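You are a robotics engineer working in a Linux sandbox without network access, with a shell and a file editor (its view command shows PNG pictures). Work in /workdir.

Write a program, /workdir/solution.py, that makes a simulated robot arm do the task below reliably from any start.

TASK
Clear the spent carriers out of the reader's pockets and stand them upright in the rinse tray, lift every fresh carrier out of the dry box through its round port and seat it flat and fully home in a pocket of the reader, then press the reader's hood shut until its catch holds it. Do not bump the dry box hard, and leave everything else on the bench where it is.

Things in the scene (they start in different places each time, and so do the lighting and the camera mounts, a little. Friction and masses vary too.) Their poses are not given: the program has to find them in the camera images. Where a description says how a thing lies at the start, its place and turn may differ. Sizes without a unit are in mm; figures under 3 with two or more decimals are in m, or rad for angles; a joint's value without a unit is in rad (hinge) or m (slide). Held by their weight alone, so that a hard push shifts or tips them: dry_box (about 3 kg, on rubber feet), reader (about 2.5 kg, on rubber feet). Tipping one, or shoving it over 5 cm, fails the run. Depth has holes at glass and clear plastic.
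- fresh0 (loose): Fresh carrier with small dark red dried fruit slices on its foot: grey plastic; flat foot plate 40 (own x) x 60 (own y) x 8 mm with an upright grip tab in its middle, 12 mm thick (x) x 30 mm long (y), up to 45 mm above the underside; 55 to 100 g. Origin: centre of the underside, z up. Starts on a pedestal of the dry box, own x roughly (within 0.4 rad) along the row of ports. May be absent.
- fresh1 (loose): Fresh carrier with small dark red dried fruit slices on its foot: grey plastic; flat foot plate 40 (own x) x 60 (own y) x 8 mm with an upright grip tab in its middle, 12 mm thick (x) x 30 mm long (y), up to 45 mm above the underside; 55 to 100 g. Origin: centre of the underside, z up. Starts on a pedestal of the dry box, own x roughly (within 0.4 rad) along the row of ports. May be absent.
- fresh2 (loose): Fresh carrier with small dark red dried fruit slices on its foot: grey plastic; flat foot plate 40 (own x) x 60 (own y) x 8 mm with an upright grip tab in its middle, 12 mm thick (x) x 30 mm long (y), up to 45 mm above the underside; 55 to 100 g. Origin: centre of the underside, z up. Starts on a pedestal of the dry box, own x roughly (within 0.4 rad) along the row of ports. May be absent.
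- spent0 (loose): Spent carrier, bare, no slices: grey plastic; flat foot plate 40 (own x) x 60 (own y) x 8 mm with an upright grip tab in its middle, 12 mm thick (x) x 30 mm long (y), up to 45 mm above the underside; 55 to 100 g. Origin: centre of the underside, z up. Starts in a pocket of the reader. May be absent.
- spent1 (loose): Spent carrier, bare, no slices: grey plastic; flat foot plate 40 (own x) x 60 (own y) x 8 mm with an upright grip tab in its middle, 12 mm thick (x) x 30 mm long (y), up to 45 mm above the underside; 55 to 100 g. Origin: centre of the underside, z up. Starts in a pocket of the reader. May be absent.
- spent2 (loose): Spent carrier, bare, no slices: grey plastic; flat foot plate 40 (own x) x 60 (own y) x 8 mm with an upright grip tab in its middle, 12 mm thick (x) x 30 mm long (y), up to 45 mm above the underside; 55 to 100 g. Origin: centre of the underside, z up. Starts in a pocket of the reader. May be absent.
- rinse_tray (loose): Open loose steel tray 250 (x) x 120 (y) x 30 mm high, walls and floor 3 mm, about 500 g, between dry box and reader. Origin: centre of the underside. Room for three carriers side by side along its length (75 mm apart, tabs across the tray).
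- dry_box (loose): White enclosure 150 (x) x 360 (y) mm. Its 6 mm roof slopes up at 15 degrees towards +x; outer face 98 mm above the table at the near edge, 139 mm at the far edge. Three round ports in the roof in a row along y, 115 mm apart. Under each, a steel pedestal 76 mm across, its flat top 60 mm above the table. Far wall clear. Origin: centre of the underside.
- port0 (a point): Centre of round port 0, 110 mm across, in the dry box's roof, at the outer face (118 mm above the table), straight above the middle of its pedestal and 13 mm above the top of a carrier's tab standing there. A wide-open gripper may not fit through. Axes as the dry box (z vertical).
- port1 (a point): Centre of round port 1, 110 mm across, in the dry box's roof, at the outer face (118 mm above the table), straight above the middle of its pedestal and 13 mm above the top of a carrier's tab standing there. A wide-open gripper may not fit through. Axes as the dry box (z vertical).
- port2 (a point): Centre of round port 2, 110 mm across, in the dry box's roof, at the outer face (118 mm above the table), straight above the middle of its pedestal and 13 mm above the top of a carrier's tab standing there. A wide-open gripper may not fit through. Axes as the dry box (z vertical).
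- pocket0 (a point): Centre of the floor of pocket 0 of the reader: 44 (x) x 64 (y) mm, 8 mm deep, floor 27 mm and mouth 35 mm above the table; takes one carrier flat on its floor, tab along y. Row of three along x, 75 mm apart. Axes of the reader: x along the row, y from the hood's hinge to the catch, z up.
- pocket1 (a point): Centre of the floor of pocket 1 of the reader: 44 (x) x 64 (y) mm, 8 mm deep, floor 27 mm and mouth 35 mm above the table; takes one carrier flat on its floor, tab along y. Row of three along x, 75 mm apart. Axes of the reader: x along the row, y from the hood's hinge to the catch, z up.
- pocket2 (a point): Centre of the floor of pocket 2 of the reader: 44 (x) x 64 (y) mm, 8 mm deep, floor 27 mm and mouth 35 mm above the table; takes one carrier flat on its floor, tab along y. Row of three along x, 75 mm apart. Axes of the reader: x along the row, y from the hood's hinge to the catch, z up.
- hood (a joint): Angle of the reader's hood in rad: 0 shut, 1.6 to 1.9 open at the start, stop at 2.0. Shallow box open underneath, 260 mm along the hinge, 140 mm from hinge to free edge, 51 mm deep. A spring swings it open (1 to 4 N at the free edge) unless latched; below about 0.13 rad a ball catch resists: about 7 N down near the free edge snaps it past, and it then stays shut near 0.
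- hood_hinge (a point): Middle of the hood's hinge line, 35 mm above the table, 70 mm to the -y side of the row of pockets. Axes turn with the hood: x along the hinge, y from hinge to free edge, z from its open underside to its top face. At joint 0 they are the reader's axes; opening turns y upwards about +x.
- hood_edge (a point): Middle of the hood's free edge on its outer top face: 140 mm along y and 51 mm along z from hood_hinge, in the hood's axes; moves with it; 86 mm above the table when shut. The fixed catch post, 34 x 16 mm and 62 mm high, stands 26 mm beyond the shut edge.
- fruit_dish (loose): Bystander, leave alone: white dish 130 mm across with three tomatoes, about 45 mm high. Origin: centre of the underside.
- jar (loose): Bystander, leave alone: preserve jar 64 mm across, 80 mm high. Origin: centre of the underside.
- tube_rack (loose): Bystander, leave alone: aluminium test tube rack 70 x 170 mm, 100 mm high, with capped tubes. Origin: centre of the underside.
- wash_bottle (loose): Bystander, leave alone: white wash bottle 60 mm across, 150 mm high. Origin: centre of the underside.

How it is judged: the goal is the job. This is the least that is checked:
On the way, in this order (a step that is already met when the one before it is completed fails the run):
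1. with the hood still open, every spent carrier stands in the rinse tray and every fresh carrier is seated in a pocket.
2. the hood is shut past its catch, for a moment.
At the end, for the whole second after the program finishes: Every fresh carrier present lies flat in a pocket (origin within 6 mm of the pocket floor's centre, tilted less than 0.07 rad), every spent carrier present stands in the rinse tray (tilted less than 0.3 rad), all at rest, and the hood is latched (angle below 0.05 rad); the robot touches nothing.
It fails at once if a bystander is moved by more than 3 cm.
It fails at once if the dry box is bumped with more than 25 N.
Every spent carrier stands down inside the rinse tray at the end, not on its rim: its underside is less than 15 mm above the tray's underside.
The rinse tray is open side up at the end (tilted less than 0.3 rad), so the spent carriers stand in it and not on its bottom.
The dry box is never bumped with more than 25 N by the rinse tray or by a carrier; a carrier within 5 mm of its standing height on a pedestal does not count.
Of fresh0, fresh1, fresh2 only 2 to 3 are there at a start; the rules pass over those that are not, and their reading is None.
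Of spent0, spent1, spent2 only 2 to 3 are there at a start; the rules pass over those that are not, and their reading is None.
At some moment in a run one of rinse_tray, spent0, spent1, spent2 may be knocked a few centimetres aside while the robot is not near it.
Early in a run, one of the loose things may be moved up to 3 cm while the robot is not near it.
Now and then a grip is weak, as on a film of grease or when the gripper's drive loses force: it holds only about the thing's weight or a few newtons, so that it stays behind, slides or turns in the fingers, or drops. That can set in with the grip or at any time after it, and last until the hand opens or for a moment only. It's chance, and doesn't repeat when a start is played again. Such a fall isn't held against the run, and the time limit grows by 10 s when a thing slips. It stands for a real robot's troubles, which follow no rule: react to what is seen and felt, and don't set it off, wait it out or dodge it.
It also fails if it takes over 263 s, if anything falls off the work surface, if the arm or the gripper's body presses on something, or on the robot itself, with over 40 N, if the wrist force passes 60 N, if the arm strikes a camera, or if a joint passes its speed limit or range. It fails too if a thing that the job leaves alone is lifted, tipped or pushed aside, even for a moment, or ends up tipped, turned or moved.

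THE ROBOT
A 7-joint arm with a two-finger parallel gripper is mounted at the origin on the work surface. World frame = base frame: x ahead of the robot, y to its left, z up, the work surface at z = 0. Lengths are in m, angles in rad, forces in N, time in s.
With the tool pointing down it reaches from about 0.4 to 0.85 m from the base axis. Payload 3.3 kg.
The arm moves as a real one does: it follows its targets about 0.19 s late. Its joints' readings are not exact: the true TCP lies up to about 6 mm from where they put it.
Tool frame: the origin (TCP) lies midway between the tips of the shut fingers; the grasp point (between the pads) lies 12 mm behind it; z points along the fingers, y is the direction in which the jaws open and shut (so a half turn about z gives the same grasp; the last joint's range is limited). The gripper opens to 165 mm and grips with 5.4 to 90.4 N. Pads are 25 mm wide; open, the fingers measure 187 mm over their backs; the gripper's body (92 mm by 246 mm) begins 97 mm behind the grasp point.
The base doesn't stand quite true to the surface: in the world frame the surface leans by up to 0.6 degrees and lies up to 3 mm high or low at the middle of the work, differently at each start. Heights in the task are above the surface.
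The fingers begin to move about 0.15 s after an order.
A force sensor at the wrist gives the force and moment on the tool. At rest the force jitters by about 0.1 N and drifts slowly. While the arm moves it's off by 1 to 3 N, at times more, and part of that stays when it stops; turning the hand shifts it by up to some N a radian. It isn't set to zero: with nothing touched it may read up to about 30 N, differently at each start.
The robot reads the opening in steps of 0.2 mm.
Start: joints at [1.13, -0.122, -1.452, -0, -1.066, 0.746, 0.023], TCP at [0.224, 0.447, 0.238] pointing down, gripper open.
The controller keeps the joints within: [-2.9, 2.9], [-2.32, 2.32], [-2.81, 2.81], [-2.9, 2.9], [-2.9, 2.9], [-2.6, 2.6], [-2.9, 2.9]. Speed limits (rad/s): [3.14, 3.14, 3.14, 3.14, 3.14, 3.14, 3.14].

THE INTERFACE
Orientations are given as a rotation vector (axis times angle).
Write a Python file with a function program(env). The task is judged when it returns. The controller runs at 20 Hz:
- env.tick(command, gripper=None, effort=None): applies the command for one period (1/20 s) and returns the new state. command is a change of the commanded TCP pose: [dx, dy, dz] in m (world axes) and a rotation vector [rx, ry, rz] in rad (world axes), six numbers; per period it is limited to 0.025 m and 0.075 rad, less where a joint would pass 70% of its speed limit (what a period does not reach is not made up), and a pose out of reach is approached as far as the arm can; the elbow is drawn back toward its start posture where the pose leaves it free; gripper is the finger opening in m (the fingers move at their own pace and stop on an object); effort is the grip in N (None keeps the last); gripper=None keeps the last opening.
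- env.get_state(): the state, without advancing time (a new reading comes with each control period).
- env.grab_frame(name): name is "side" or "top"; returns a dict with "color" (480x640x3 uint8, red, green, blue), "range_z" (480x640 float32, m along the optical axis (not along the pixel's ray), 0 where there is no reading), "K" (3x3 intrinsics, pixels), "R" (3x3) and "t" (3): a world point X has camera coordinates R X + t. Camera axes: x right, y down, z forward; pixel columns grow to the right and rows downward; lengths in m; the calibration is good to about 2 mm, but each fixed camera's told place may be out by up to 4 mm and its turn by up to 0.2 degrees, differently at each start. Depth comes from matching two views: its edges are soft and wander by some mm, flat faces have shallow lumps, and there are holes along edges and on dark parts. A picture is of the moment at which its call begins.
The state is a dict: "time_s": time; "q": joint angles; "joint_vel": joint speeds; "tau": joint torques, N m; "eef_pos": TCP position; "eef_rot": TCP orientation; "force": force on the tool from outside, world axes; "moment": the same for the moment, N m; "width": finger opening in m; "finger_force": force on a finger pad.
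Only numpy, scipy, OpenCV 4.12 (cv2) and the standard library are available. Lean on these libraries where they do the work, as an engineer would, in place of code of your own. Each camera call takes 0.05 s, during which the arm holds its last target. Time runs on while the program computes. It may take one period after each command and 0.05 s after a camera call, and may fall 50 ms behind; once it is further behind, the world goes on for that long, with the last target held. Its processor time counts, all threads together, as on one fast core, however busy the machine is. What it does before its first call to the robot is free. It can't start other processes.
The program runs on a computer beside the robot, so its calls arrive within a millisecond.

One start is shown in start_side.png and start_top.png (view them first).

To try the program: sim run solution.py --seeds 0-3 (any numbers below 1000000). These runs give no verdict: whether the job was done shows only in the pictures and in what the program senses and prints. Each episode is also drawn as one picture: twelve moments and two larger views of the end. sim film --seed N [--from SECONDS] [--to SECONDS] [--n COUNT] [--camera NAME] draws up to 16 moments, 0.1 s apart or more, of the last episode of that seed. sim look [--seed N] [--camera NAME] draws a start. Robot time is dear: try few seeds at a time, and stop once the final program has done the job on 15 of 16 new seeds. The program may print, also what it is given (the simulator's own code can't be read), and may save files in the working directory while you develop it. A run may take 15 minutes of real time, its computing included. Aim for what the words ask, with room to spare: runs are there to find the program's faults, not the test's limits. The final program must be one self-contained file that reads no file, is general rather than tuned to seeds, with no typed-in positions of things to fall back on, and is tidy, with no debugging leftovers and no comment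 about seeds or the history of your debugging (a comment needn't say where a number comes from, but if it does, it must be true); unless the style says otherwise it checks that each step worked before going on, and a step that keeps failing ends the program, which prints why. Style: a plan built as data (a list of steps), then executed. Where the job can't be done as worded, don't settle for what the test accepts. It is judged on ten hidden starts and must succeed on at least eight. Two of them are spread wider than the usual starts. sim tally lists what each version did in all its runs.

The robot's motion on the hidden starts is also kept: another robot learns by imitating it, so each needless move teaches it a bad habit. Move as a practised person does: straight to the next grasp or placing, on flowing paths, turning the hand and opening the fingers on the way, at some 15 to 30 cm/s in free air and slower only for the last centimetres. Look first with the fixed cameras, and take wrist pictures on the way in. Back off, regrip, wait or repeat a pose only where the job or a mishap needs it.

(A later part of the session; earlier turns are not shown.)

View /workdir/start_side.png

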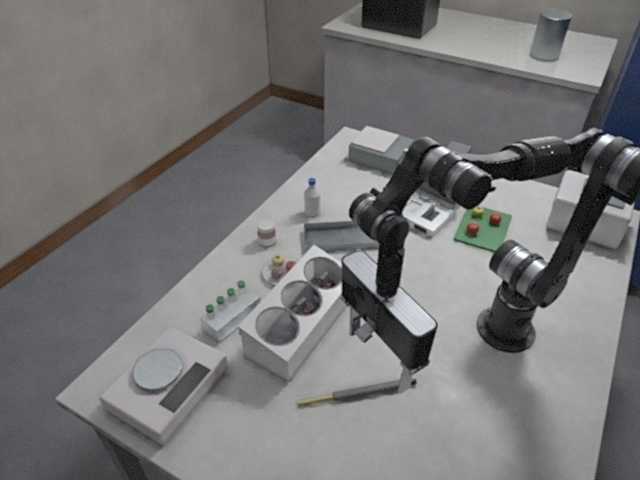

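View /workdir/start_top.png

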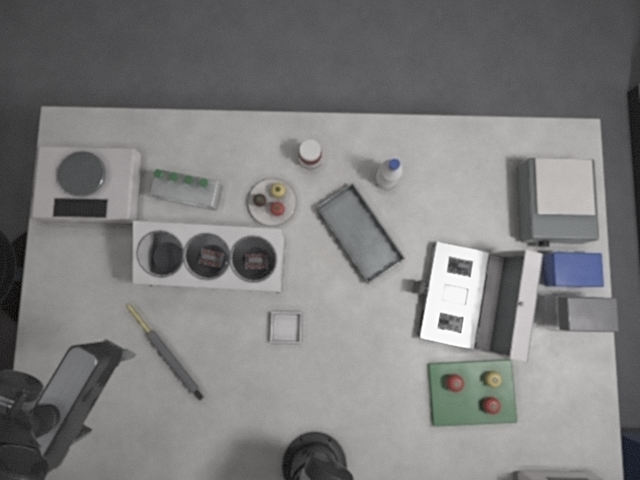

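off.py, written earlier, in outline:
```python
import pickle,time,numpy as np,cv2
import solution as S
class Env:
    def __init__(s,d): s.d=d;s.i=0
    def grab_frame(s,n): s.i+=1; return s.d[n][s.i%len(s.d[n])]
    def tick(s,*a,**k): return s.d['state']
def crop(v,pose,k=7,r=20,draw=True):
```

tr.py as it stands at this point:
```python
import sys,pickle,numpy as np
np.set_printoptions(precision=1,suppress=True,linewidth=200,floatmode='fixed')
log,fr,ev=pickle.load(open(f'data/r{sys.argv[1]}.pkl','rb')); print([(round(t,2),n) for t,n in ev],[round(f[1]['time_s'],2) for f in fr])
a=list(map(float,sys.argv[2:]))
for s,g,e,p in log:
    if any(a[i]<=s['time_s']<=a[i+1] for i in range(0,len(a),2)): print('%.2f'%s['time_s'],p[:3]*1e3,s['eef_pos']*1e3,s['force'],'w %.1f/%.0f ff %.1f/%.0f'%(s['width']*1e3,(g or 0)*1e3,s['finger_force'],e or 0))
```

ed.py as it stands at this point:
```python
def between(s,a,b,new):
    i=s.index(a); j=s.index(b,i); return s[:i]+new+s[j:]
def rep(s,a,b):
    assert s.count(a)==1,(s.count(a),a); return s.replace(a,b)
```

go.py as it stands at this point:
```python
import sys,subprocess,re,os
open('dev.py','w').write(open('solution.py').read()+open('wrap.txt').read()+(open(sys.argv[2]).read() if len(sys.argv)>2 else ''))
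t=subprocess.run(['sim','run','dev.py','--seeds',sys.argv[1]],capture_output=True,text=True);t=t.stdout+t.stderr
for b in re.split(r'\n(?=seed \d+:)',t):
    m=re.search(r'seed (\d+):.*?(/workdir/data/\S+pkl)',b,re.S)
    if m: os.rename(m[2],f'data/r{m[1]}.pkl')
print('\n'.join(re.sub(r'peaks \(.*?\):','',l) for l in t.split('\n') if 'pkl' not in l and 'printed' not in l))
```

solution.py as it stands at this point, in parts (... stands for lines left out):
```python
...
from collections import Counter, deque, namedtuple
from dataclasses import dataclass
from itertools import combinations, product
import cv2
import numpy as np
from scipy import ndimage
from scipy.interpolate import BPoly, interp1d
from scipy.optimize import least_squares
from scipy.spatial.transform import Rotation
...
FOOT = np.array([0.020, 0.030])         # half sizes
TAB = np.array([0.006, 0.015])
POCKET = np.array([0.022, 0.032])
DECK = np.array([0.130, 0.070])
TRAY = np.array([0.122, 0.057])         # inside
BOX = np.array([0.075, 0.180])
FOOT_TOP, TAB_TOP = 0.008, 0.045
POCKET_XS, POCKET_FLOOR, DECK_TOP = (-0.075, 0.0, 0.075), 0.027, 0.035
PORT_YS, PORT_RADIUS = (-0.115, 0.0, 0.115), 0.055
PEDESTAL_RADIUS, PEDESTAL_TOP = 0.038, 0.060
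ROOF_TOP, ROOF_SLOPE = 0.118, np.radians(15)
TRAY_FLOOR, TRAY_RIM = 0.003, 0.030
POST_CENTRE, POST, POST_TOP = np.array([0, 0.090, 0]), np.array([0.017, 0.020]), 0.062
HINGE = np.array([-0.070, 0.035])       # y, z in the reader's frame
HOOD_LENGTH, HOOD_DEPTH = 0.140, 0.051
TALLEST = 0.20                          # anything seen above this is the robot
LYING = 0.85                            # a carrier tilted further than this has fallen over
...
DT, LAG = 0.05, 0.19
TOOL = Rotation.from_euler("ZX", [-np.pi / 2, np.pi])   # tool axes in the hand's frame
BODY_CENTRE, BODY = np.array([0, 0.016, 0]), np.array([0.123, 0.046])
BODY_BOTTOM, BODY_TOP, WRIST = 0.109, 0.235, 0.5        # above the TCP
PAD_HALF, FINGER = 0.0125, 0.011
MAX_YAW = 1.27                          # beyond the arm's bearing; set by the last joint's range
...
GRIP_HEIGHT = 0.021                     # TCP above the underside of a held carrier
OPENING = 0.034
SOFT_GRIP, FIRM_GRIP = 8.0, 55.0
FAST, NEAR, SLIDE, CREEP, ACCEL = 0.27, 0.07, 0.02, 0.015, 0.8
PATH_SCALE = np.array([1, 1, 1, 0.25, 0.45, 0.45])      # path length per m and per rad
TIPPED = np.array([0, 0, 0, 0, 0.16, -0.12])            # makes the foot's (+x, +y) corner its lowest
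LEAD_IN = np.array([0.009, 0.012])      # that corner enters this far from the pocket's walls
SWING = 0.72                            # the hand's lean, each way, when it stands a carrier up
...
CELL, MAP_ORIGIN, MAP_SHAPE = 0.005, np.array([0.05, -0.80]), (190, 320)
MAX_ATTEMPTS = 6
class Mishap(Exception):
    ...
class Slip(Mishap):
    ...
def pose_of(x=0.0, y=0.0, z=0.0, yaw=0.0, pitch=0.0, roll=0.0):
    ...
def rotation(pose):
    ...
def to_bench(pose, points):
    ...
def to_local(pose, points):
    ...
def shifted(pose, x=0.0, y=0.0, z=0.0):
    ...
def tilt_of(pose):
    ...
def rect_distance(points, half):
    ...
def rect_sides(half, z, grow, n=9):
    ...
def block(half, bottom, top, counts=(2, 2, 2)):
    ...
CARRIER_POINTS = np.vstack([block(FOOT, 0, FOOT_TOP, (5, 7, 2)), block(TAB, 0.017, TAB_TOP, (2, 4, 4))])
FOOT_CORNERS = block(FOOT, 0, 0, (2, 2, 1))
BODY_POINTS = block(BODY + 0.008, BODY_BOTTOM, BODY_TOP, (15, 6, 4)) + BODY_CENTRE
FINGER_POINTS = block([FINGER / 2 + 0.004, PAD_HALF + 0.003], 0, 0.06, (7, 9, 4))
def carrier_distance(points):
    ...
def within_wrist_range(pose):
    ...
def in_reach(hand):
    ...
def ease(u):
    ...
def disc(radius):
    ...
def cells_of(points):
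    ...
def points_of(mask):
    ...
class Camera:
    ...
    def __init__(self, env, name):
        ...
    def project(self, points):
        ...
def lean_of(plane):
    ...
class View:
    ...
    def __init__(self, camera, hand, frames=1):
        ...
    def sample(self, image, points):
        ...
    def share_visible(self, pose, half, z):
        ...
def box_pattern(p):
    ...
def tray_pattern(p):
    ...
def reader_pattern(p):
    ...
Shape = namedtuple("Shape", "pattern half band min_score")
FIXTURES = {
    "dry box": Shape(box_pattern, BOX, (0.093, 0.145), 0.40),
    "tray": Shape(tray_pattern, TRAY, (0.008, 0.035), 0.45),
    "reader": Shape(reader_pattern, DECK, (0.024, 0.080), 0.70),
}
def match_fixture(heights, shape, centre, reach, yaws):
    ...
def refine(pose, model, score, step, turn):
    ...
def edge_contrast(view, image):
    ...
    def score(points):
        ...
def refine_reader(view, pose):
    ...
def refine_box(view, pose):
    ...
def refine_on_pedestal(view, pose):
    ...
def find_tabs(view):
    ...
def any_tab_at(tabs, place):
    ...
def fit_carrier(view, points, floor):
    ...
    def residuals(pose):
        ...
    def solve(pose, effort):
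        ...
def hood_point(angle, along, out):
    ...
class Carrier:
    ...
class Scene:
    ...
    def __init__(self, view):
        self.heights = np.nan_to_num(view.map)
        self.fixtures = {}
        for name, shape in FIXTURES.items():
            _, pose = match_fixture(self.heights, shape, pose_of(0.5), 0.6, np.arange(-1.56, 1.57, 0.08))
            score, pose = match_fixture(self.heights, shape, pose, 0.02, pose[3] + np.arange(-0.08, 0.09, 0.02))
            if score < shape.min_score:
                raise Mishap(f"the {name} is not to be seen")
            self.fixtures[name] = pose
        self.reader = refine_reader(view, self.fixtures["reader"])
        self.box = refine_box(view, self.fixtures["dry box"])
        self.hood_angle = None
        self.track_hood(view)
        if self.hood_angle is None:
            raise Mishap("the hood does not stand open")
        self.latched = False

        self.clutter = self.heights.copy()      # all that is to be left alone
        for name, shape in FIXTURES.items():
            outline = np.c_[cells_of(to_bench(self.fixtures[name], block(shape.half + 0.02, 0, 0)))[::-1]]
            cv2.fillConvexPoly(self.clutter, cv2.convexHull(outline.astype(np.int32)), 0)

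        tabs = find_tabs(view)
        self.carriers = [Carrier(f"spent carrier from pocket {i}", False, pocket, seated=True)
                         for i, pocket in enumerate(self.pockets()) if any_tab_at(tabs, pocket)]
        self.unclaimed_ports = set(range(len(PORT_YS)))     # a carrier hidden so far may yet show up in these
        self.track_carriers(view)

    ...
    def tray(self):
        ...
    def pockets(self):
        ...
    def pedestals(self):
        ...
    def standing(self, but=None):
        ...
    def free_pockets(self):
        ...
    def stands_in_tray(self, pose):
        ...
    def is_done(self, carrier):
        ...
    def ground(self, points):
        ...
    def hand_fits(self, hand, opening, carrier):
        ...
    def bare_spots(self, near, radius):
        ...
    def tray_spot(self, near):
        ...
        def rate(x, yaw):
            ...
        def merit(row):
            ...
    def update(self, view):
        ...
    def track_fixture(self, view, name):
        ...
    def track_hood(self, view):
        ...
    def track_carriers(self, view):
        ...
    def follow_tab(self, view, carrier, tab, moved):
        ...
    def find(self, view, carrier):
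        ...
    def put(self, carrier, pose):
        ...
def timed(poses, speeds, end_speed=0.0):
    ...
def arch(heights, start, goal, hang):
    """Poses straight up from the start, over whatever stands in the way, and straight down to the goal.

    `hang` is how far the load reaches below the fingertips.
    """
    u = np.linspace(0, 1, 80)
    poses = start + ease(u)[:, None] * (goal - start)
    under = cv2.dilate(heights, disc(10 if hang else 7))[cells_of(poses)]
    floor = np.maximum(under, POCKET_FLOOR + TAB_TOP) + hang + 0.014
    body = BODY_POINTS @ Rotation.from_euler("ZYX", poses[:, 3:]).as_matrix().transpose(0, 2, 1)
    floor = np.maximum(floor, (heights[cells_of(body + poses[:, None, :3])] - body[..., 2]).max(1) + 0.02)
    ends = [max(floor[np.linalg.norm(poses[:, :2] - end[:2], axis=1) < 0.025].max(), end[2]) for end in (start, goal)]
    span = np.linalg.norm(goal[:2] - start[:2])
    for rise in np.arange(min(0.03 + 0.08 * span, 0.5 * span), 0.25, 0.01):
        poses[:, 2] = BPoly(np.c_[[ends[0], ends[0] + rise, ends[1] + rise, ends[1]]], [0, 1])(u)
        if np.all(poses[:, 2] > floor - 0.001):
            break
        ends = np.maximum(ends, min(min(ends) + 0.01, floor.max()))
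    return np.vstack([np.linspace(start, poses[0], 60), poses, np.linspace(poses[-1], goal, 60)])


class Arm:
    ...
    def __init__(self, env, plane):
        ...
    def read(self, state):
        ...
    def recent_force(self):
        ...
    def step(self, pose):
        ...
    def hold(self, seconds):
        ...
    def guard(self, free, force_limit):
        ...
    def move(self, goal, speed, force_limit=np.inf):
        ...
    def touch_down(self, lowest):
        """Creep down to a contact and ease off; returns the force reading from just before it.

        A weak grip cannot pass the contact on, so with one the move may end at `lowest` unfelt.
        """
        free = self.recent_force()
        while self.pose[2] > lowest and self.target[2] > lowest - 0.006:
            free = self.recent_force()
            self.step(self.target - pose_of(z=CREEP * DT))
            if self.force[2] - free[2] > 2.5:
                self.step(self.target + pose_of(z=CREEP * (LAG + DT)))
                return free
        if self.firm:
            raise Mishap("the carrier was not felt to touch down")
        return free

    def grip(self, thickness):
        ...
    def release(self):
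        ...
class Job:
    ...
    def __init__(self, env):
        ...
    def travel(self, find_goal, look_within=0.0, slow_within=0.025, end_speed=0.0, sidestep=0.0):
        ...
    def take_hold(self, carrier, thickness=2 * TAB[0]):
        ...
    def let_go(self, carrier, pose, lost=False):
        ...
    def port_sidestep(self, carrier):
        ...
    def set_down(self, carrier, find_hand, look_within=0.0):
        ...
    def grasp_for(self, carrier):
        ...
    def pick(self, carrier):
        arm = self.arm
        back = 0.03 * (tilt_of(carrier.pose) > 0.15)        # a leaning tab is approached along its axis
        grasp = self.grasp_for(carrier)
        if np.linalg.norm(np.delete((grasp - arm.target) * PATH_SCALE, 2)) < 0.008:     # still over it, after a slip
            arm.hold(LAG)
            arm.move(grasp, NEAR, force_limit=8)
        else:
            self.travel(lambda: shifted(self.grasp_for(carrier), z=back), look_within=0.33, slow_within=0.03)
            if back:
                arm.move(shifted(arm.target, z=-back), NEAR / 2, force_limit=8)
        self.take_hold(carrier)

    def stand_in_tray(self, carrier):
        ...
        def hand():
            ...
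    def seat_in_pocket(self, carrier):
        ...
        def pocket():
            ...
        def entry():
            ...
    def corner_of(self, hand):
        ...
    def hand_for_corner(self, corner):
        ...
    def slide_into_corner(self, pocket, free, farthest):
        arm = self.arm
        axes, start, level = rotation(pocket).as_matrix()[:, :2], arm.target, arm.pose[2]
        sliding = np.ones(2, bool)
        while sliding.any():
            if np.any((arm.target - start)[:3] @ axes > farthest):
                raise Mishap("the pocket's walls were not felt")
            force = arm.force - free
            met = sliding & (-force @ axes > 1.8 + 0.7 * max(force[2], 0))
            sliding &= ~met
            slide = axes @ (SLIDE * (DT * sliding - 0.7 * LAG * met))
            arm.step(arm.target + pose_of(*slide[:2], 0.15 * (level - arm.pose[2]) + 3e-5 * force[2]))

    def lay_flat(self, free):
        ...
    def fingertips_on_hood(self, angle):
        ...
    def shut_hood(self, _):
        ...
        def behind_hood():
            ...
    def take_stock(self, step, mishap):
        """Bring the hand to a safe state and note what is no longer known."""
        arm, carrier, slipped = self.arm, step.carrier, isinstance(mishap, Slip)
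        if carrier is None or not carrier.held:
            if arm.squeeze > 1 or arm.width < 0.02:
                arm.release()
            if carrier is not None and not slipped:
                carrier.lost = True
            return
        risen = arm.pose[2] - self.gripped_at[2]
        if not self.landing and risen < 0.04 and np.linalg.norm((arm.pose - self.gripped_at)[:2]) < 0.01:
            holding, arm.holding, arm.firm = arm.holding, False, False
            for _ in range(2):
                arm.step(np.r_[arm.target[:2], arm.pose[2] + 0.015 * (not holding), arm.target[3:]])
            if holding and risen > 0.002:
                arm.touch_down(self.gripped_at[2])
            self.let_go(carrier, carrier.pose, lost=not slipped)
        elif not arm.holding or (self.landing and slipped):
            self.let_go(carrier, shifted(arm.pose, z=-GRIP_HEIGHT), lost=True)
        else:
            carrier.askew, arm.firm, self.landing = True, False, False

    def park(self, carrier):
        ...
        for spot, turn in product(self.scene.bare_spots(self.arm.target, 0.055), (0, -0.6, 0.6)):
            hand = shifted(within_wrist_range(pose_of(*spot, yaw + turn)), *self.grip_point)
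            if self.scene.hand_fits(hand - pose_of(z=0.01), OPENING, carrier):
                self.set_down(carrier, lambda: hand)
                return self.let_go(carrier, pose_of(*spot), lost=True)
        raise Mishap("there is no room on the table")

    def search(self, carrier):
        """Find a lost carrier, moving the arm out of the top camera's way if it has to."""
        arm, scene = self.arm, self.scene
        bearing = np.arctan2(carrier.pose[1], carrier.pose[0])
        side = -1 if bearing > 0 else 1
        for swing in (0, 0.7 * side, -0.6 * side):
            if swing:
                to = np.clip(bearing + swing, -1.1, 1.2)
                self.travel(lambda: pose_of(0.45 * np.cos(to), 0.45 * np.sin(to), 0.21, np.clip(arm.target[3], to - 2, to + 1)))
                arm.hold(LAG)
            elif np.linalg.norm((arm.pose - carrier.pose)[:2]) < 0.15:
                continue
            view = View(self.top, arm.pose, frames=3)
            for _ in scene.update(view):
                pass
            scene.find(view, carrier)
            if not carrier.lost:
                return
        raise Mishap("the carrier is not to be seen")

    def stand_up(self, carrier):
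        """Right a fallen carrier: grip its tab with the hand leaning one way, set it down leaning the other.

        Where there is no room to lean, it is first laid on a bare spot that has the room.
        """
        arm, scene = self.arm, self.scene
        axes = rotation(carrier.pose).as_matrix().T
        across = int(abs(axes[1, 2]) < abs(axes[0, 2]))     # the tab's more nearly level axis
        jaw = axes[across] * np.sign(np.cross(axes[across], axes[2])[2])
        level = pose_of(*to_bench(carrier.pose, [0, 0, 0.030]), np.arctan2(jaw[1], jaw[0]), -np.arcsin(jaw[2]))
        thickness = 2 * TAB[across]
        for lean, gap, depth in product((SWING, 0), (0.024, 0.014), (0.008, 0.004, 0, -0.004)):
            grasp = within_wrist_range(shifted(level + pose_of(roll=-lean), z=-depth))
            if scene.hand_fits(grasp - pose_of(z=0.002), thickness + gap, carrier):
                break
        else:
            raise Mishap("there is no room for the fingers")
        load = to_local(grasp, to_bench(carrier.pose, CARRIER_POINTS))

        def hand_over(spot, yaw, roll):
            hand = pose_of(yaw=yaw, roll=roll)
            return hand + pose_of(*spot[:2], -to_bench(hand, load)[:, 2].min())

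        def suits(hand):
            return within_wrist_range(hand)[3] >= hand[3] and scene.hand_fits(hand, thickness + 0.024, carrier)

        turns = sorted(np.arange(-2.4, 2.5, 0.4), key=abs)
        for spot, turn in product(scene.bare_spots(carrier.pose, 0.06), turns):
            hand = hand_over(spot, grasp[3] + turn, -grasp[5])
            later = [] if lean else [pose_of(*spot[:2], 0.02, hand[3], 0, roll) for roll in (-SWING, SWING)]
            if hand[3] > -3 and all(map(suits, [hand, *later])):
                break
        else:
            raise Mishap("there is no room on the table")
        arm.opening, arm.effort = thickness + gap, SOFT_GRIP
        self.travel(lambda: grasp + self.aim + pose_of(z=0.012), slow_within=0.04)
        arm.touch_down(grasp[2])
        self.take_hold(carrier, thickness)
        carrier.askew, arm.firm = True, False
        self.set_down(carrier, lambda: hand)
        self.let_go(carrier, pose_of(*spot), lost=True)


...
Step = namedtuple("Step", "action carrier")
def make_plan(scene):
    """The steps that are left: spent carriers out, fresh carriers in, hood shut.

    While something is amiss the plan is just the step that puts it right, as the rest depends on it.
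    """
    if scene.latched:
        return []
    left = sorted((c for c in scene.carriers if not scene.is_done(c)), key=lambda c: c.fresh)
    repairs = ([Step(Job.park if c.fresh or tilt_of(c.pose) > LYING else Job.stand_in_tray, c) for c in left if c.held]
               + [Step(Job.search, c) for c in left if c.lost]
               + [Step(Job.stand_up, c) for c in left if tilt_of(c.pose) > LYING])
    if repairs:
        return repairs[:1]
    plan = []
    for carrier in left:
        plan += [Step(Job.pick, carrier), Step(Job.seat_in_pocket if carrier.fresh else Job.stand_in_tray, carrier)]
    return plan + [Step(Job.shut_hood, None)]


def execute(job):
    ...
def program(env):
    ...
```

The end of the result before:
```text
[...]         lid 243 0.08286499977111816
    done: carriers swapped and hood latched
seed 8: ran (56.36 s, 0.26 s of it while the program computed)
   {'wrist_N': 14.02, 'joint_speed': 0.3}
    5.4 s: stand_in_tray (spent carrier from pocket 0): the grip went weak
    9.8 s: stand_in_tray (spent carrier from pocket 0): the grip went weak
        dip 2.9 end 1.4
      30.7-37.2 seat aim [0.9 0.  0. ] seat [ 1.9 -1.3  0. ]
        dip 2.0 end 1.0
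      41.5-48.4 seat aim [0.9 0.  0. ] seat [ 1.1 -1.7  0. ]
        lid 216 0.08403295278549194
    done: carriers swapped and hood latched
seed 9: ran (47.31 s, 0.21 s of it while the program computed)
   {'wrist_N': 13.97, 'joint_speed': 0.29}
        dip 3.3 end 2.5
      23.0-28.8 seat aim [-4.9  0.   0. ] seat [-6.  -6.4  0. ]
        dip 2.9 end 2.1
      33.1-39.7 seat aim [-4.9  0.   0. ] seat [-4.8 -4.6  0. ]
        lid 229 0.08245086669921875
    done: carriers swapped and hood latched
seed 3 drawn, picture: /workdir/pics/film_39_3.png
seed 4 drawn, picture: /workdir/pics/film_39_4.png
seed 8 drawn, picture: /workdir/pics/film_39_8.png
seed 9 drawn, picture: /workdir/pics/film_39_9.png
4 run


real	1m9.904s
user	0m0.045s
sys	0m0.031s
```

```bash
cd /workdir; cat > fin.py <<'E'
from off import *
import sys
ims=[]
for s in sys.argv[1:]:
    log,fr,ev=pickle.load(open(f'data/r{s}.pkl','rb')); tops=[f for f in fr[:-2] if f[0]=='top']
    a=cv2.resize(tops[-1][2]['color'][160:370,250:510,::-1],None,fx=2.2,fy=2.2,interpolation=cv2.INTER_CUBIC)
    b=cv2.resize(fr[-1][2]['color'][120:330,290:470,::-1],None,fx=2.2,fy=2.2,interpolation=cv2.INTER_CUBIC)
    im=np.hstack([a,b]);cv2.putText(im,s,(5,25),0,1,(0,0,255),2);ims.append(im)
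sheet(ims,2)
E
python3 fin.py 3 4 8 9; python3 tr.py 8 5.2 6.8 9.5 10.3| cut -c1-400; python3 tr.py 3 39.6 42.5
```

View /workdir/m0.png

```text
[(0.15, 'pick'), (4.56, 'take_hold'), (5.16, 'stand_in_tray'), (6.61, 'pick'), (7.01, 'take_hold'), (7.51, 'stand_in_tray'), (9.81, 'stand_in_tray'), (13.31, 'pick'), (15.86, 'take_hold'), (16.46, 'stand_in_tray'), (20.36, 'pick'), (23.06, 'take_hold'), (23.66, 'stand_in_tray'), (27.66, 'pick'), (30.16, 'take_hold'), (30.66, 'seat_in_pocket'), (35.11, 'slide_into_corner'), (36.01, 'lay_flat'), (37
5.21 [ 395.4 -358.6   49.0] [ 397.1 -358.6   54.6] [ 0.9 -0.3  5.4] w 11.7/0 ff 55.0/55
5.26 [ 395.4 -358.6   51.9] [ 397.1 -358.6   54.6] [1.0 0.0 5.7] w 11.7/0 ff 55.0/55
5.31 [ 395.4 -358.6   56.5] [ 397.1 -358.6   54.6] [0.9 0.0 5.5] w 11.7/0 ff 55.0/55
5.36 [ 395.4 -358.6   61.7] [ 397.0 -358.5   54.6] [ 1.6 -1.2  3.4] w 11.9/0 ff 23.2/55
5.41 [ 395.4 -358.6   68.5] [ 396.8 -357.9   55.8] [ 2.2 -0.8  3.5] w 12.1/0 ff 4.1/55
5.46 [ 395.4 -358.6   52.0] [ 396.2 -356.9   59.0] [0.9 0.2 4.3] w 12.2/0 ff 1.8/55
5.51 [ 395.4 -358.6   55.1] [ 396.8 -356.9   62.2] [0.4 0.3 7.8] w 12.1/0 ff 1.7/55
5.56 [ 395.4 -358.6   54.4] [ 397.3 -356.7   62.6] [0.5 0.2 5.2] w 12.1/0 ff 1.6/55
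5.61 [ 395.4 -358.6   53.6] [ 397.7 -356.5   62.6] [ 0.9 -0.2  5.7] w 12.1/0 ff 1.6/55
5.66 [ 395.4 -358.6   52.9] [ 397.7 -356.4   62.5] [0.5 0.3 4.3] w 12.1/0 ff 1.6/55
5.71 [ 395.4 -358.6   52.1] [ 397.8 -356.7   62.5] [ 0.5 -0.1  5.5] w 12.1/0 ff 1.6/55
5.76 [ 395.4 -358.6   51.4] [ 397.6 -356.8   62.0] [0.4 0.3 5.3] w 12.1/0 ff 1.6/55
5.81 [ 395.4 -358.6   50.6] [ 397.6 -357.1   61.4] [0.8 0.4 5.5] w 12.1/0 ff 1.6/55
5.86 [ 395.4 -358.6   49.9] [ 397.5 -357.4   60.7] [ 0.6 -0.0  5.5] w 12.1/0 ff 1.6/55
5.91 [ 395.4 -358.6   49.1] [ 397.4 -357.6   59.9] [0.4 0.1 5.5] w 12.1/0 ff 1.6/55
5.96 [ 395.4 -358.6   48.4] [ 397.4 -357.9   58.9] [0.7 0.0 5.4] w 12.1/0 ff 1.6/55
6.01 [ 395.4 -358.6   47.6] [ 397.3 -358.1   57.9] [0.8 0.0 5.6] w 12.1/0 ff 1.6/55
6.06 [ 395.4 -358.6   46.9] [ 397.3 -358.3   56.9] [ 0.5 -0.3  5.3] w 12.1/0 ff 1.6/55
6.11 [ 395.4 -358.6   46.1] [ 397.2 -358.6   56.0] [ 0.7 -0.3  5.6] w 12.1/0 ff 1.6/55
6.16 [ 395.4 -358.6   45.4] [ 397.1 -358.7   55.0] [ 1.1 -0.1  5.5] w 12.1/0 ff 1.6/55
6.21 [ 395.4 -358.6   44.6] [ 397.1 -358.7   54.2] [ 0.8 -0.2  5.7] w 12.1/0 ff 1.6/55
6.26 [ 395.4 -358.6   43.9] [ 397.1 -358.7   53.3] [1.1 0.0 5.6] w 12.1/0 ff 1.6/55
6.31 [ 395.4 -358.6   43.1] [ 397.1 -358.6   52.5] [1.3 0.0 5.3] w 12.1/0 ff 1.6/55
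6.36 [ 395.4 -358.6   42.4] [ 397.1 -358.5   51.7] [1.5 0.1 5.3] w 12.1/0 ff 1.6/55
6.41 [ 395.4 -358.6   42.4] [ 397.2 -358.3   50.9] [ 1.3 -0.2  5.6] w 12.1/30 ff 1.6/55
6.46 [ 395.4 -358.6   42.4] [ 397.2 -358.1   50.1] [ 1.5 -0.0  5.2] w 12.1/30 ff 1.6/55
6.51 [ 395.4 -358.6   42.4] [ 397.3 -357.9   49.6] [ 1.4 -0.4  5.3] w 12.1/30 ff 1.6/55
6.56 [ 395.4 -358.6   42.4] [ 397.0 -357.4   49.1] [0.7 0.1 4.9] w 17.8/30 ff 0.0/55
6.61 [ 395.4 -358.6   42.4] [ 396.9 -357.3   48.9] [0.6 0.1 5.2] w 25.6/30 ff 0.0/55
6.66 [ 395.4 -358.6   42.4] [ 396.8 -357.3   48.7] [ 0.5 -0.0  5.2] w 28.4/34 ff 0.0/8
6.71 [ 395.4 -358.6   42.4] [ 396.8 -357.5   48.7] [ 0.7 -0.0  5.2] w 29.5/34 ff 0.0/8
6.76 [ 395.4 -358.6   42.4] [ 396.9 -357.7   48.7] [0.8 0.1 5.3] w 29.9/34 ff 0.0/8
9.51 [ 461.8 -124.6  109.5] [ 460.6 -136.8  138.3] [3.4 4.6 5.5] w 11.7/0 ff 55.0/55
9.56 [ 461.8 -124.6  100.7] [ 462.3 -131.7  133.5] [3.2 1.7 5.9] w 11.7/0 ff 55.0/55
9.61 [ 461.8 -124.6   91.0] [ 463.6 -128.2  127.6] [3.8 1.3 6.2] w 11.7/0 ff 55.0/55
9.66 [ 461.8 -124.6   83.0] [ 464.2 -126.1  120.2] [3.6 0.7 5.8] w 11.7/0 ff 55.0/55
9.71 [ 461.8 -124.6   77.0] [ 464.3 -124.9  111.8] [3.3 0.6 5.3] w 11.7/0 ff 55.0/55
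9.76 [ 461.8 -124.6   72.9] [ 463.9 -124.3  103.3] [4.1 1.0 4.7] w 11.9/0 ff 23.2/55
9.81 [ 461.8 -124.6   69.5] [ 463.4 -124.0   95.4] [4.0 0.3 4.3] w 11.9/0 ff 6.0/55
9.86 [ 461.8 -124.6   73.4] [ 463.1 -124.0   88.8] [3.7 0.0 4.9] w 11.7/0 ff 55.1/55
9.96 [ 461.8 -124.6   78.0] [ 462.4 -124.0   81.1] [3.7 0.6 3.6] w 11.5/0 ff 55.0/55
10.01 [ 461.8 -124.6   83.1] [ 462.5 -124.1   80.3] [3.7 0.6 3.1] w 11.5/0 ff 55.0/55
10.06 [ 461.8 -124.6   89.9] [ 462.6 -124.4   80.5] [3.4 0.3 4.1] w 11.5/0 ff 55.0/55
10.11 [ 461.8 -124.6   98.7] [ 462.3 -124.3   81.6] [3.4 0.8 2.6] w 11.5/0 ff 55.0/55
10.16 [ 461.8 -124.6  109.3] [ 462.0 -124.3   85.3] [3.2 0.6 2.7] w 11.5/0 ff 55.0/55
10.21 [ 461.8 -124.6  119.5] [ 462.0 -124.5   91.4] [3.4 0.4 2.5] w 11.5/0 ff 55.0/55
10.26 [ 461.8 -124.6  127.8] [ 462.4 -124.7   99.4] [4.2 0.7 3.5] w 11.5/0 ff 55.0/55
[(0.15, 'pick'), (4.44, 'take_hold'), (5.04, 'stand_in_tray'), (8.49, 'pick'), (10.64, 'take_hold'), (11.24, 'stand_in_tray'), (14.74, 'pick'), (16.94, 'take_hold'), (17.54, 'stand_in_tray'), (21.14, 'pick'), (23.99, 'take_hold'), (24.49, 'seat_in_pocket'), (29.24, 'slide_into_corner'), (30.14, 'lay_flat'), (31.24, 'pick'), (34.99, 'take_hold'), (35.49, 'seat_in_pocket'), (40.44, 'slide_into_corner'), (41.14, 'lay_flat'), (42.29, 'shut_hood')] [0.05, 0.1, 0.2, 0.25, 0.3, 2.54, 5.94, 8.59, 12.19, 14.84, 18.59, 21.99, 26.39, 33.14, 37.59, 43.64, 48.69, 48.74, 48.79]
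39.64 [ 450.6 -347.8   61.3] [ 450.6 -346.8   64.5] [ 2.5  0.5 -1.0] w 11.7/0 ff 55.0/55
39.69 [ 450.6 -347.8   60.6] [ 450.5 -346.9   63.2] [ 2.3  0.0 -0.8] w 11.7/0 ff 55.0/55
39.74 [ 450.6 -347.8   59.8] [ 450.5 -347.2   62.2] [ 2.5  0.0 -0.8] w 11.7/0 ff 55.0/55
39.79 [ 450.6 -347.8   59.1] [ 450.4 -347.4   61.3] [ 2.4 -0.0 -0.9] w 11.7/0 ff 55.0/55
39.84 [ 450.6 -347.8   58.3] [ 450.3 -347.6   60.5] [ 2.5  0.1 -1.0] w 11.7/0 ff 55.0/55
39.89 [ 450.6 -347.8   57.6] [ 450.2 -347.7   59.6] [ 2.4  0.2 -0.7] w 11.7/0 ff 55.0/55
39.94 [ 450.6 -347.8   56.8] [ 450.1 -347.8   58.8] [ 2.6  0.1 -0.8] w 11.7/0 ff 55.0/55
39.99 [ 450.6 -347.8   56.1] [ 450.1 -347.9   58.1] [ 2.7  0.1 -0.5] w 11.7/0 ff 55.0/55
40.04 [ 450.6 -347.8   55.3] [ 450.0 -348.0   57.3] [ 2.5  0.0 -0.7] w 11.7/0 ff 55.0/55
40.09 [ 450.6 -347.8   54.6] [ 450.0 -348.0   56.5] [ 2.7 -0.0 -0.8] w 11.7/0 ff 55.0/55
40.14 [ 450.6 -347.8   53.8] [ 450.0 -348.0   55.7] [ 2.8  0.0 -0.8] w 11.7/0 ff 55.0/55
40.19 [ 450.6 -347.8   53.1] [ 450.0 -348.0   54.9] [ 2.4  0.1 -0.6] w 11.7/0 ff 55.0/55
40.24 [ 450.6 -347.8   52.3] [ 449.9 -348.0   54.2] [ 2.6  0.4 -0.9] w 11.7/0 ff 55.0/55
40.29 [ 450.6 -347.8   51.6] [ 450.0 -348.0   53.4] [ 2.8  0.2 -0.7] w 11.7/0 ff 55.0/55
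40.34 [ 450.6 -347.8   50.8] [ 449.9 -348.0   52.7] [2.8 0.2 0.9] w 11.7/0 ff 55.0/55
40.39 [ 450.6 -347.8   50.1] [ 450.0 -348.1   52.3] [2.9 0.6 3.8] w 11.7/0 ff 55.0/55
40.44 [ 450.6 -347.8   53.7] [ 450.0 -348.1   52.1] [3.1 0.8 6.1] w 11.7/0 ff 55.0/55
40.49 [ 451.8 -347.0   53.9] [ 450.0 -348.1   52.1] [3.1 0.8 6.1] w 11.7/0 ff 55.0/55
40.54 [ 452.9 -346.2   54.1] [ 450.0 -348.1   52.1] [2.9 0.7 6.4] w 11.7/0 ff 55.0/55
40.59 [ 454.1 -345.4   54.3] [ 450.0 -348.1   52.1] [2.6 0.3 6.2] w 11.7/0 ff 55.0/55
40.64 [ 455.3 -344.6   54.5] [ 450.0 -348.0   52.1] [ 2.2 -0.3  5.5] w 11.7/0 ff 55.0/55
40.69 [ 456.5 -343.8   54.7] [ 450.1 -347.9   52.2] [ 1.6 -0.7  4.4] w 11.7/0 ff 55.0/55
40.74 [ 457.6 -343.0   54.8] [ 450.1 -348.0   52.3] [ 1.6 -0.3  3.4] w 11.7/0 ff 55.0/55
40.79 [ 458.8 -342.2   54.9] [ 450.1 -347.9   52.4] [-0.1 -2.1  2.6] w 11.7/0 ff 55.0/55
40.84 [ 460.0 -341.4   55.0] [ 452.1 -347.1   52.3] [ 3.5 -0.2  1.0] w 11.7/0 ff 55.0/55
40.89 [ 461.1 -340.6   55.0] [ 454.0 -345.8   52.3] [ 2.5  0.1 -0.6] w 11.7/0 ff 55.0/55
40.94 [ 462.3 -339.9   55.0] [ 455.5 -344.3   52.4] [ 3.1  0.2 -0.8] w 11.7/0 ff 55.0/55
40.99 [ 463.5 -339.1   54.9] [ 457.3 -342.7   52.7] [ 2.7 -0.1 -0.7] w 11.7/0 ff 55.0/55
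41.04 [ 464.7 -338.3   54.9] [ 457.9 -342.3   53.0] [ 0.1 -4.1 -1.6] w 11.7/0 ff 55.0/55
41.09 [ 465.1 -341.1   54.7] [ 458.1 -342.3   53.2] [-1.0 -3.5 -2.0] w 11.7/0 ff 55.0/55
41.14 [ 462.5 -340.6   54.5] [ 458.2 -342.3   53.4] [-1.1 -3.7 -2.4] w 11.7/0 ff 55.0/55
41.19 [ 462.3 -340.6   54.3] [ 458.3 -342.2   53.4] [-1.3 -4.6 -2.2] w 11.7/0 ff 55.0/55
41.24 [ 461.9 -340.8   53.8] [ 458.2 -342.2   53.4] [-1.4 -4.4 -2.2] w 11.7/0 ff 55.0/55
41.29 [ 461.2 -341.1   53.0] [ 458.2 -342.2   53.4] [-1.0 -4.9 -1.9] w 11.7/0 ff 55.0/55
41.34 [ 460.4 -341.4   52.0] [ 458.1 -342.3   53.2] [-1.6 -5.3 -0.4] w 11.7/0 ff 55.0/55
41.39 [ 459.7 -341.7   51.0] [ 457.7 -342.6   52.8] [-1.8 -5.2  0.9] w 11.7/0 ff 55.0/55
41.44 [ 459.0 -342.0   49.9] [ 457.2 -342.9   52.3] [-2.4 -5.3  2.0] w 11.7/0 ff 55.0/55
41.49 [ 458.4 -342.2   49.1] [ 456.6 -343.2   51.6] [-2.3 -5.0  2.4] w 11.7/0 ff 55.0/55
41.54 [ 458.1 -342.4   48.4] [ 455.9 -343.6   50.9] [-2.3 -3.9  2.5] w 11.7/0 ff 55.0/55
41.59 [ 457.9 -342.5   48.2] [ 455.3 -344.0   50.1] [-1.7 -4.0  2.6] w 11.7/0 ff 55.0/55
41.64 [ 457.4 -342.9   47.5] [ 454.8 -344.3   49.4] [-2.0 -4.2  2.2] w 11.7/0 ff 55.0/55
41.69 [ 456.9 -343.5   46.7] [ 454.3 -344.5   48.8] [-2.2 -4.0  2.0] w 11.7/0 ff 55.0/55
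41.74 [ 456.3 -343.9   46.0] [ 454.1 -344.7   48.3] [-1.8 -3.4  2.8] w 11.7/0 ff 55.0/55
41.79 [ 455.7 -344.4   45.2] [ 453.9 -344.8   47.8] [-1.2 -2.8  2.9] w 11.7/0 ff 55.0/55
41.84 [ 455.2 -344.7   44.5] [ 453.8 -344.9   47.1] [-1.2 -2.6  3.0] w 11.7/0 ff 55.0/55
41.89 [ 454.8 -345.0   43.7] [ 453.7 -345.0   46.2] [-1.5 -2.5  3.5] w 11.7/0 ff 55.0/55
41.94 [ 454.3 -345.3   43.0] [ 453.6 -345.0   45.3] [-1.5 -2.1  3.5] w 11.7/0 ff 55.0/55
41.99 [ 453.8 -345.6   42.2] [ 453.5 -345.0   45.1] [-2.5 -1.0 10.1] w 11.7/0 ff 55.0/55
42.04 [ 453.8 -345.6   45.1] [ 453.4 -345.1   45.0] [-2.4  0.0 12.5] w 11.7/0 ff 55.0/55
42.09 [ 453.8 -345.6   45.1] [ 453.4 -345.1   45.0] [-1.7  0.4 10.3] w 11.7/30 ff 55.0/55
42.14 [ 453.8 -345.6   45.1] [ 453.4 -345.1   45.0] [-1.2  0.1  7.5] w 11.7/30 ff 55.0/55
42.19 [ 453.8 -345.6   45.1] [ 453.4 -345.1   45.1] [-0.8 -0.1  6.3] w 11.7/30 ff 55.0/55
42.24 [ 453.8 -345.6   45.1] [ 455.4 -344.3   44.6] [ 4.6  2.8 -0.4] w 17.5/30 ff 0.0/55
42.29 [ 453.8 -345.6   45.1] [ 457.4 -343.9   44.4] [ 2.5 -0.1  0.3] w 25.2/30 ff 0.0/55
42.34 [ 453.8 -345.6   46.1] [ 458.2 -343.2   44.2] [4.3 2.6 0.4] w 28.1/30 ff 0.0/55
42.39 [ 453.8 -345.6   49.0] [ 457.3 -343.5   44.0] [ 2.6  0.2 -0.1] w 29.2/30 ff 0.0/55
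42.44 [ 453.8 -345.6   53.6] [ 456.5 -343.8   44.2] [ 2.8  0.0 -0.1] w 29.5/30 ff 0.0/55
42.49 [ 453.8 -345.6   58.8] [ 455.9 -343.9   44.9] [ 2.7 -0.1 -0.2] w 29.7/30 ff 0.0/55
```

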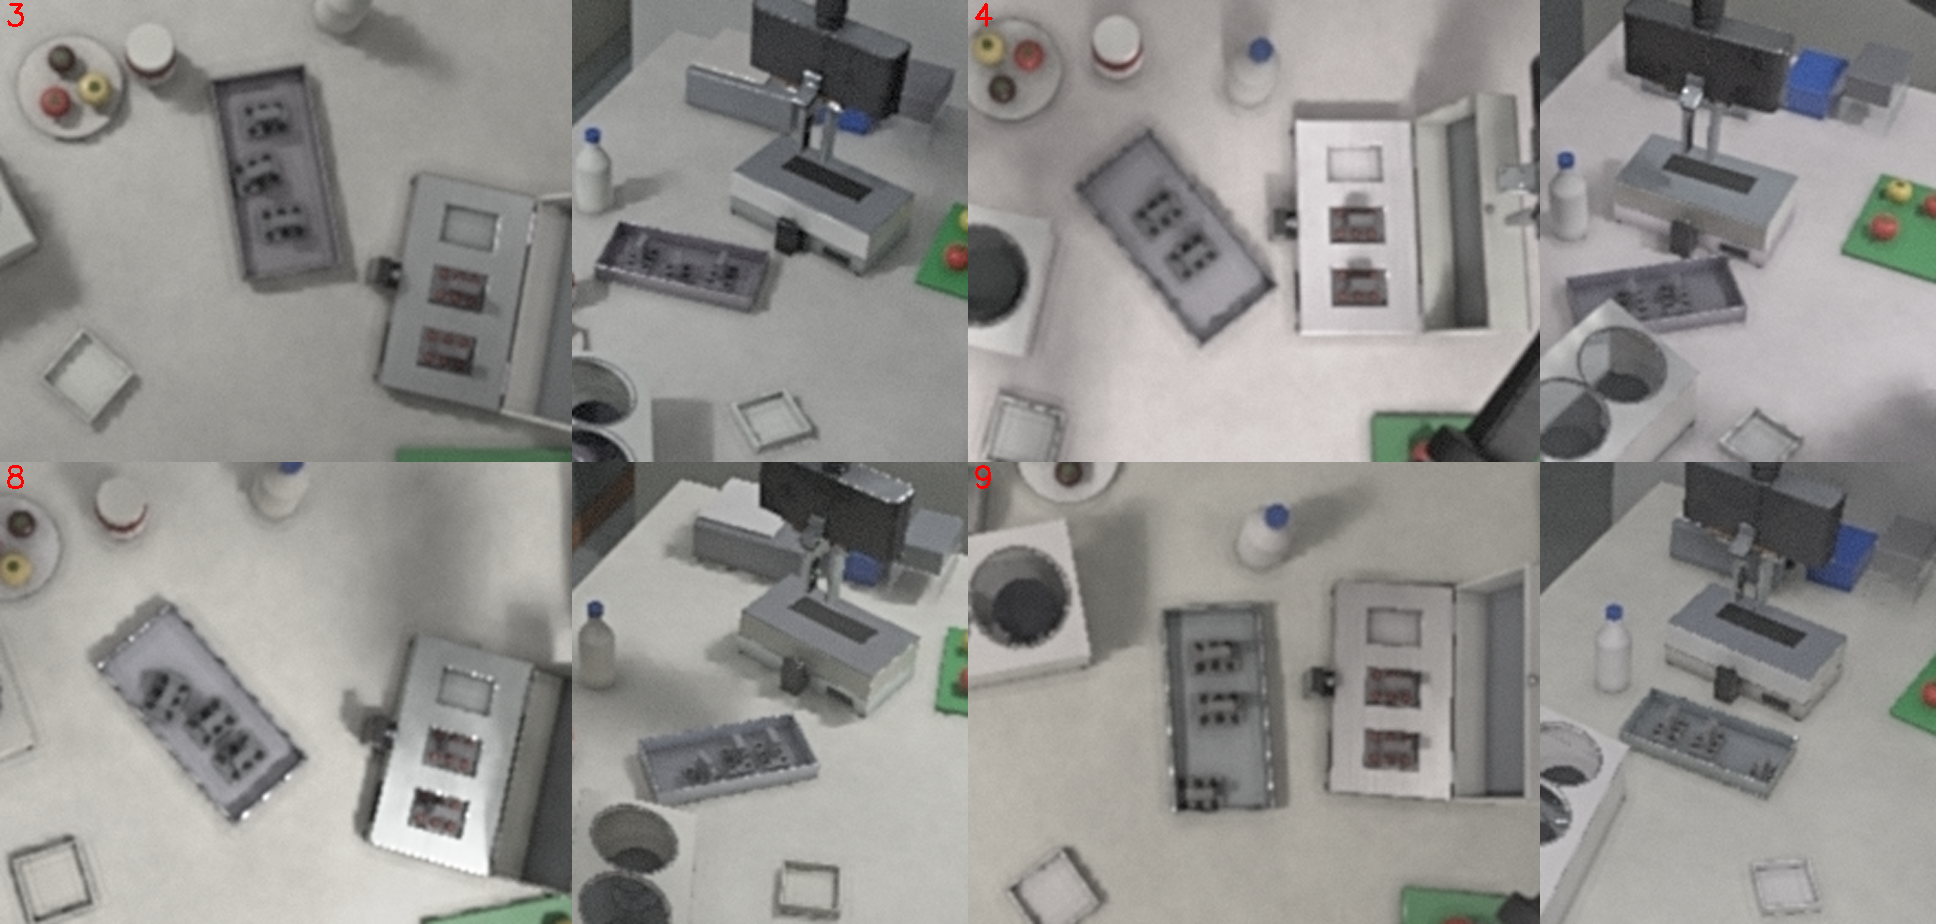

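```bash
cd /workdir; python3 - <<'E'
from ed import *
s=open('solution.py').read()
s=rep(s,'''    u = np.linspace(0, 1, 80)
''','''    if np.linalg.norm(np.delete((goal - start) * PATH_SCALE, 2)) < 0.008:      # already over the goal
        return np.linspace(start, goal, 60)
    u = np.linspace(0, 1, 80)
''')
s=between(s,"        grasp = self.grasp_for(carrier)\n","        self.take_hold(carrier)\n",'''        self.travel(lambda: shifted(self.grasp_for(carrier), z=back), look_within=0.33, slow_within=0.03)
        if back:
            arm.move(shifted(arm.target, z=-back), NEAR / 2, force_limit=8)
''')
s=rep(s,"arm.target, arm.pose[2]\n        sliding = np.ones(2, bool)\n","arm.target, arm.pose[2] + 0.0008\n        arm.step(arm.target + pose_of(z=0.001))     # off the rim, so that friction is not taken for a wall\n        sliding = np.ones(2, bool)\n")
s=rep(s,"1.8 + 0.7 * max(force[2], 0)","1.8 + max(force[2], 0)")
s=rep(s,"0.7 * LAG * met","LAG * met")
s=rep(s,"if self.force[2] - free[2] > 2.5:","if self.force[2] - free[2] > 2.0:")
s=between(s,"    def search(","    def stand_up(",'''    def step_aside(self, swing):
        """Swing the arm about its base, out of the top camera's way; positive is towards the middle."""
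        arm = self.arm
        bearing = np.arctan2(arm.target[1], arm.target[0])
        bearing = np.clip(bearing - np.copysign(1, bearing) * swing, -1.1, 1.2)
        yaw = np.clip(arm.target[3], bearing - 2.5, bearing + 1)
        self.travel(lambda: pose_of(0.45 * np.cos(bearing), 0.45 * np.sin(bearing), 0.21, yaw))
        arm.hold(LAG)

    def survey(self):
        view = View(self.top, self.arm.pose, frames=3)
        for _ in self.scene.update(view):
            pass
        return view

    def look_again(self, _):
        """See what the hand has run into."""
        self.step_aside(0.7)
        self.survey()
        self.scene.in_doubt = False

    def search(self, carrier):
        """Find a lost carrier, moving the arm aside only if it may be hiding it."""
        hidden = np.linalg.norm((self.arm.pose - carrier.pose)[:2]) < 0.15
        for swing in (0.7 * hidden, -0.5):
            if swing:
                self.step_aside(swing)
            self.scene.find(self.survey(), carrier)
            if not carrier.lost:
                return
        raise Mishap("the carrier is not to be seen")

''')
s=between(s,"    def step_aside(","        yaw = np.clip(arm.target[3], bearing",'''    def step_aside(self, place, swing=0.7):
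        """Swing the arm about its base, away from a place, so that the top camera sees it."""
        arm = self.arm
        bearing = np.arctan2(place[1], place[0])
        bearing -= np.copysign(swing, bearing)
''')
s=rep(s,"self.step_aside(0.7)","self.step_aside(self.arm.pose)")
s=rep(s,"(0.7 * hidden, -0.5)","(0.7 * hidden, 1.1)")
s=rep(s,"self.step_aside(swing)","self.step_aside(carrier.pose, swing)")
s=rep(s,"        self.latched = False\n","        self.latched = False\n        self.in_doubt = False                   # the hand has met something that was not seen\n")
s=rep(s,"            carrier.askew, arm.firm, self.landing = True, False, False\n","            carrier.askew, arm.firm, self.landing = True, False, False\n            self.scene.in_doubt = not slipped and step.action is not Job.seat_in_pocket\n")
s=rep(s,"    left = sorted(","    if scene.in_doubt:\n        return [Step(Job.look_again, None)]\n    left = sorted(")
s=rep(s,'''        arm, carrier, slipped = self.arm, step.carrier, isinstance(mishap, Slip)
''','''        arm, slipped = self.arm, isinstance(mishap, Slip)
        carrier = next((c for c in self.scene.carriers if c.held), step.carrier)
''')
open('solution.py','w').write(s)
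E
cat > drop.txt <<'E'

_H={'n':0,'grips':0,'open':0}
def _hook(E,c,g,e):
    if not E.job: return c,g,e
    if 'rng' not in _H:
        r=_H['rng']=np.random.default_rng(int(abs(E.frames[0][2]['t'][0])*1e7)); _H['todo']={False:r.integers(14,42),True:r.integers(20,62)}
    a=E.job.arm; held=[k for k in E.job.scene.carriers if k.held]
    _H['n']=_H['n']+1 if a.holding else 0
    if held and _H['todo'].get(held[0].fresh)==_H['n']:
        del _H['todo'][held[0].fresh]; _H['open']=3; print('  %.1f FORCED DROP'%a.time,np.round(a.pose[:3],2))
    if _H['open']: _H['open']-=1; g=0.016
    return c,g,e
E
time python3 go.py 10-13 drop.txt
```

```text
Traceback (most recent call last):
  File "/workdir/go.py", line 6, in <module>
    if m: os.rename(m[2],f'data/r{m[1]}.pkl')
          ~~~~~~~~~^^^^^^^^^^^^^^^^^^^^^^^^^^
FileNotFoundError: [Errno 2] No such file or directory: '/workdir/data/r_%.6f.pkl' -> 'data/r10.pkl'

real	1m22.215s
user	0m0.060s
sys	0m0.015s
```

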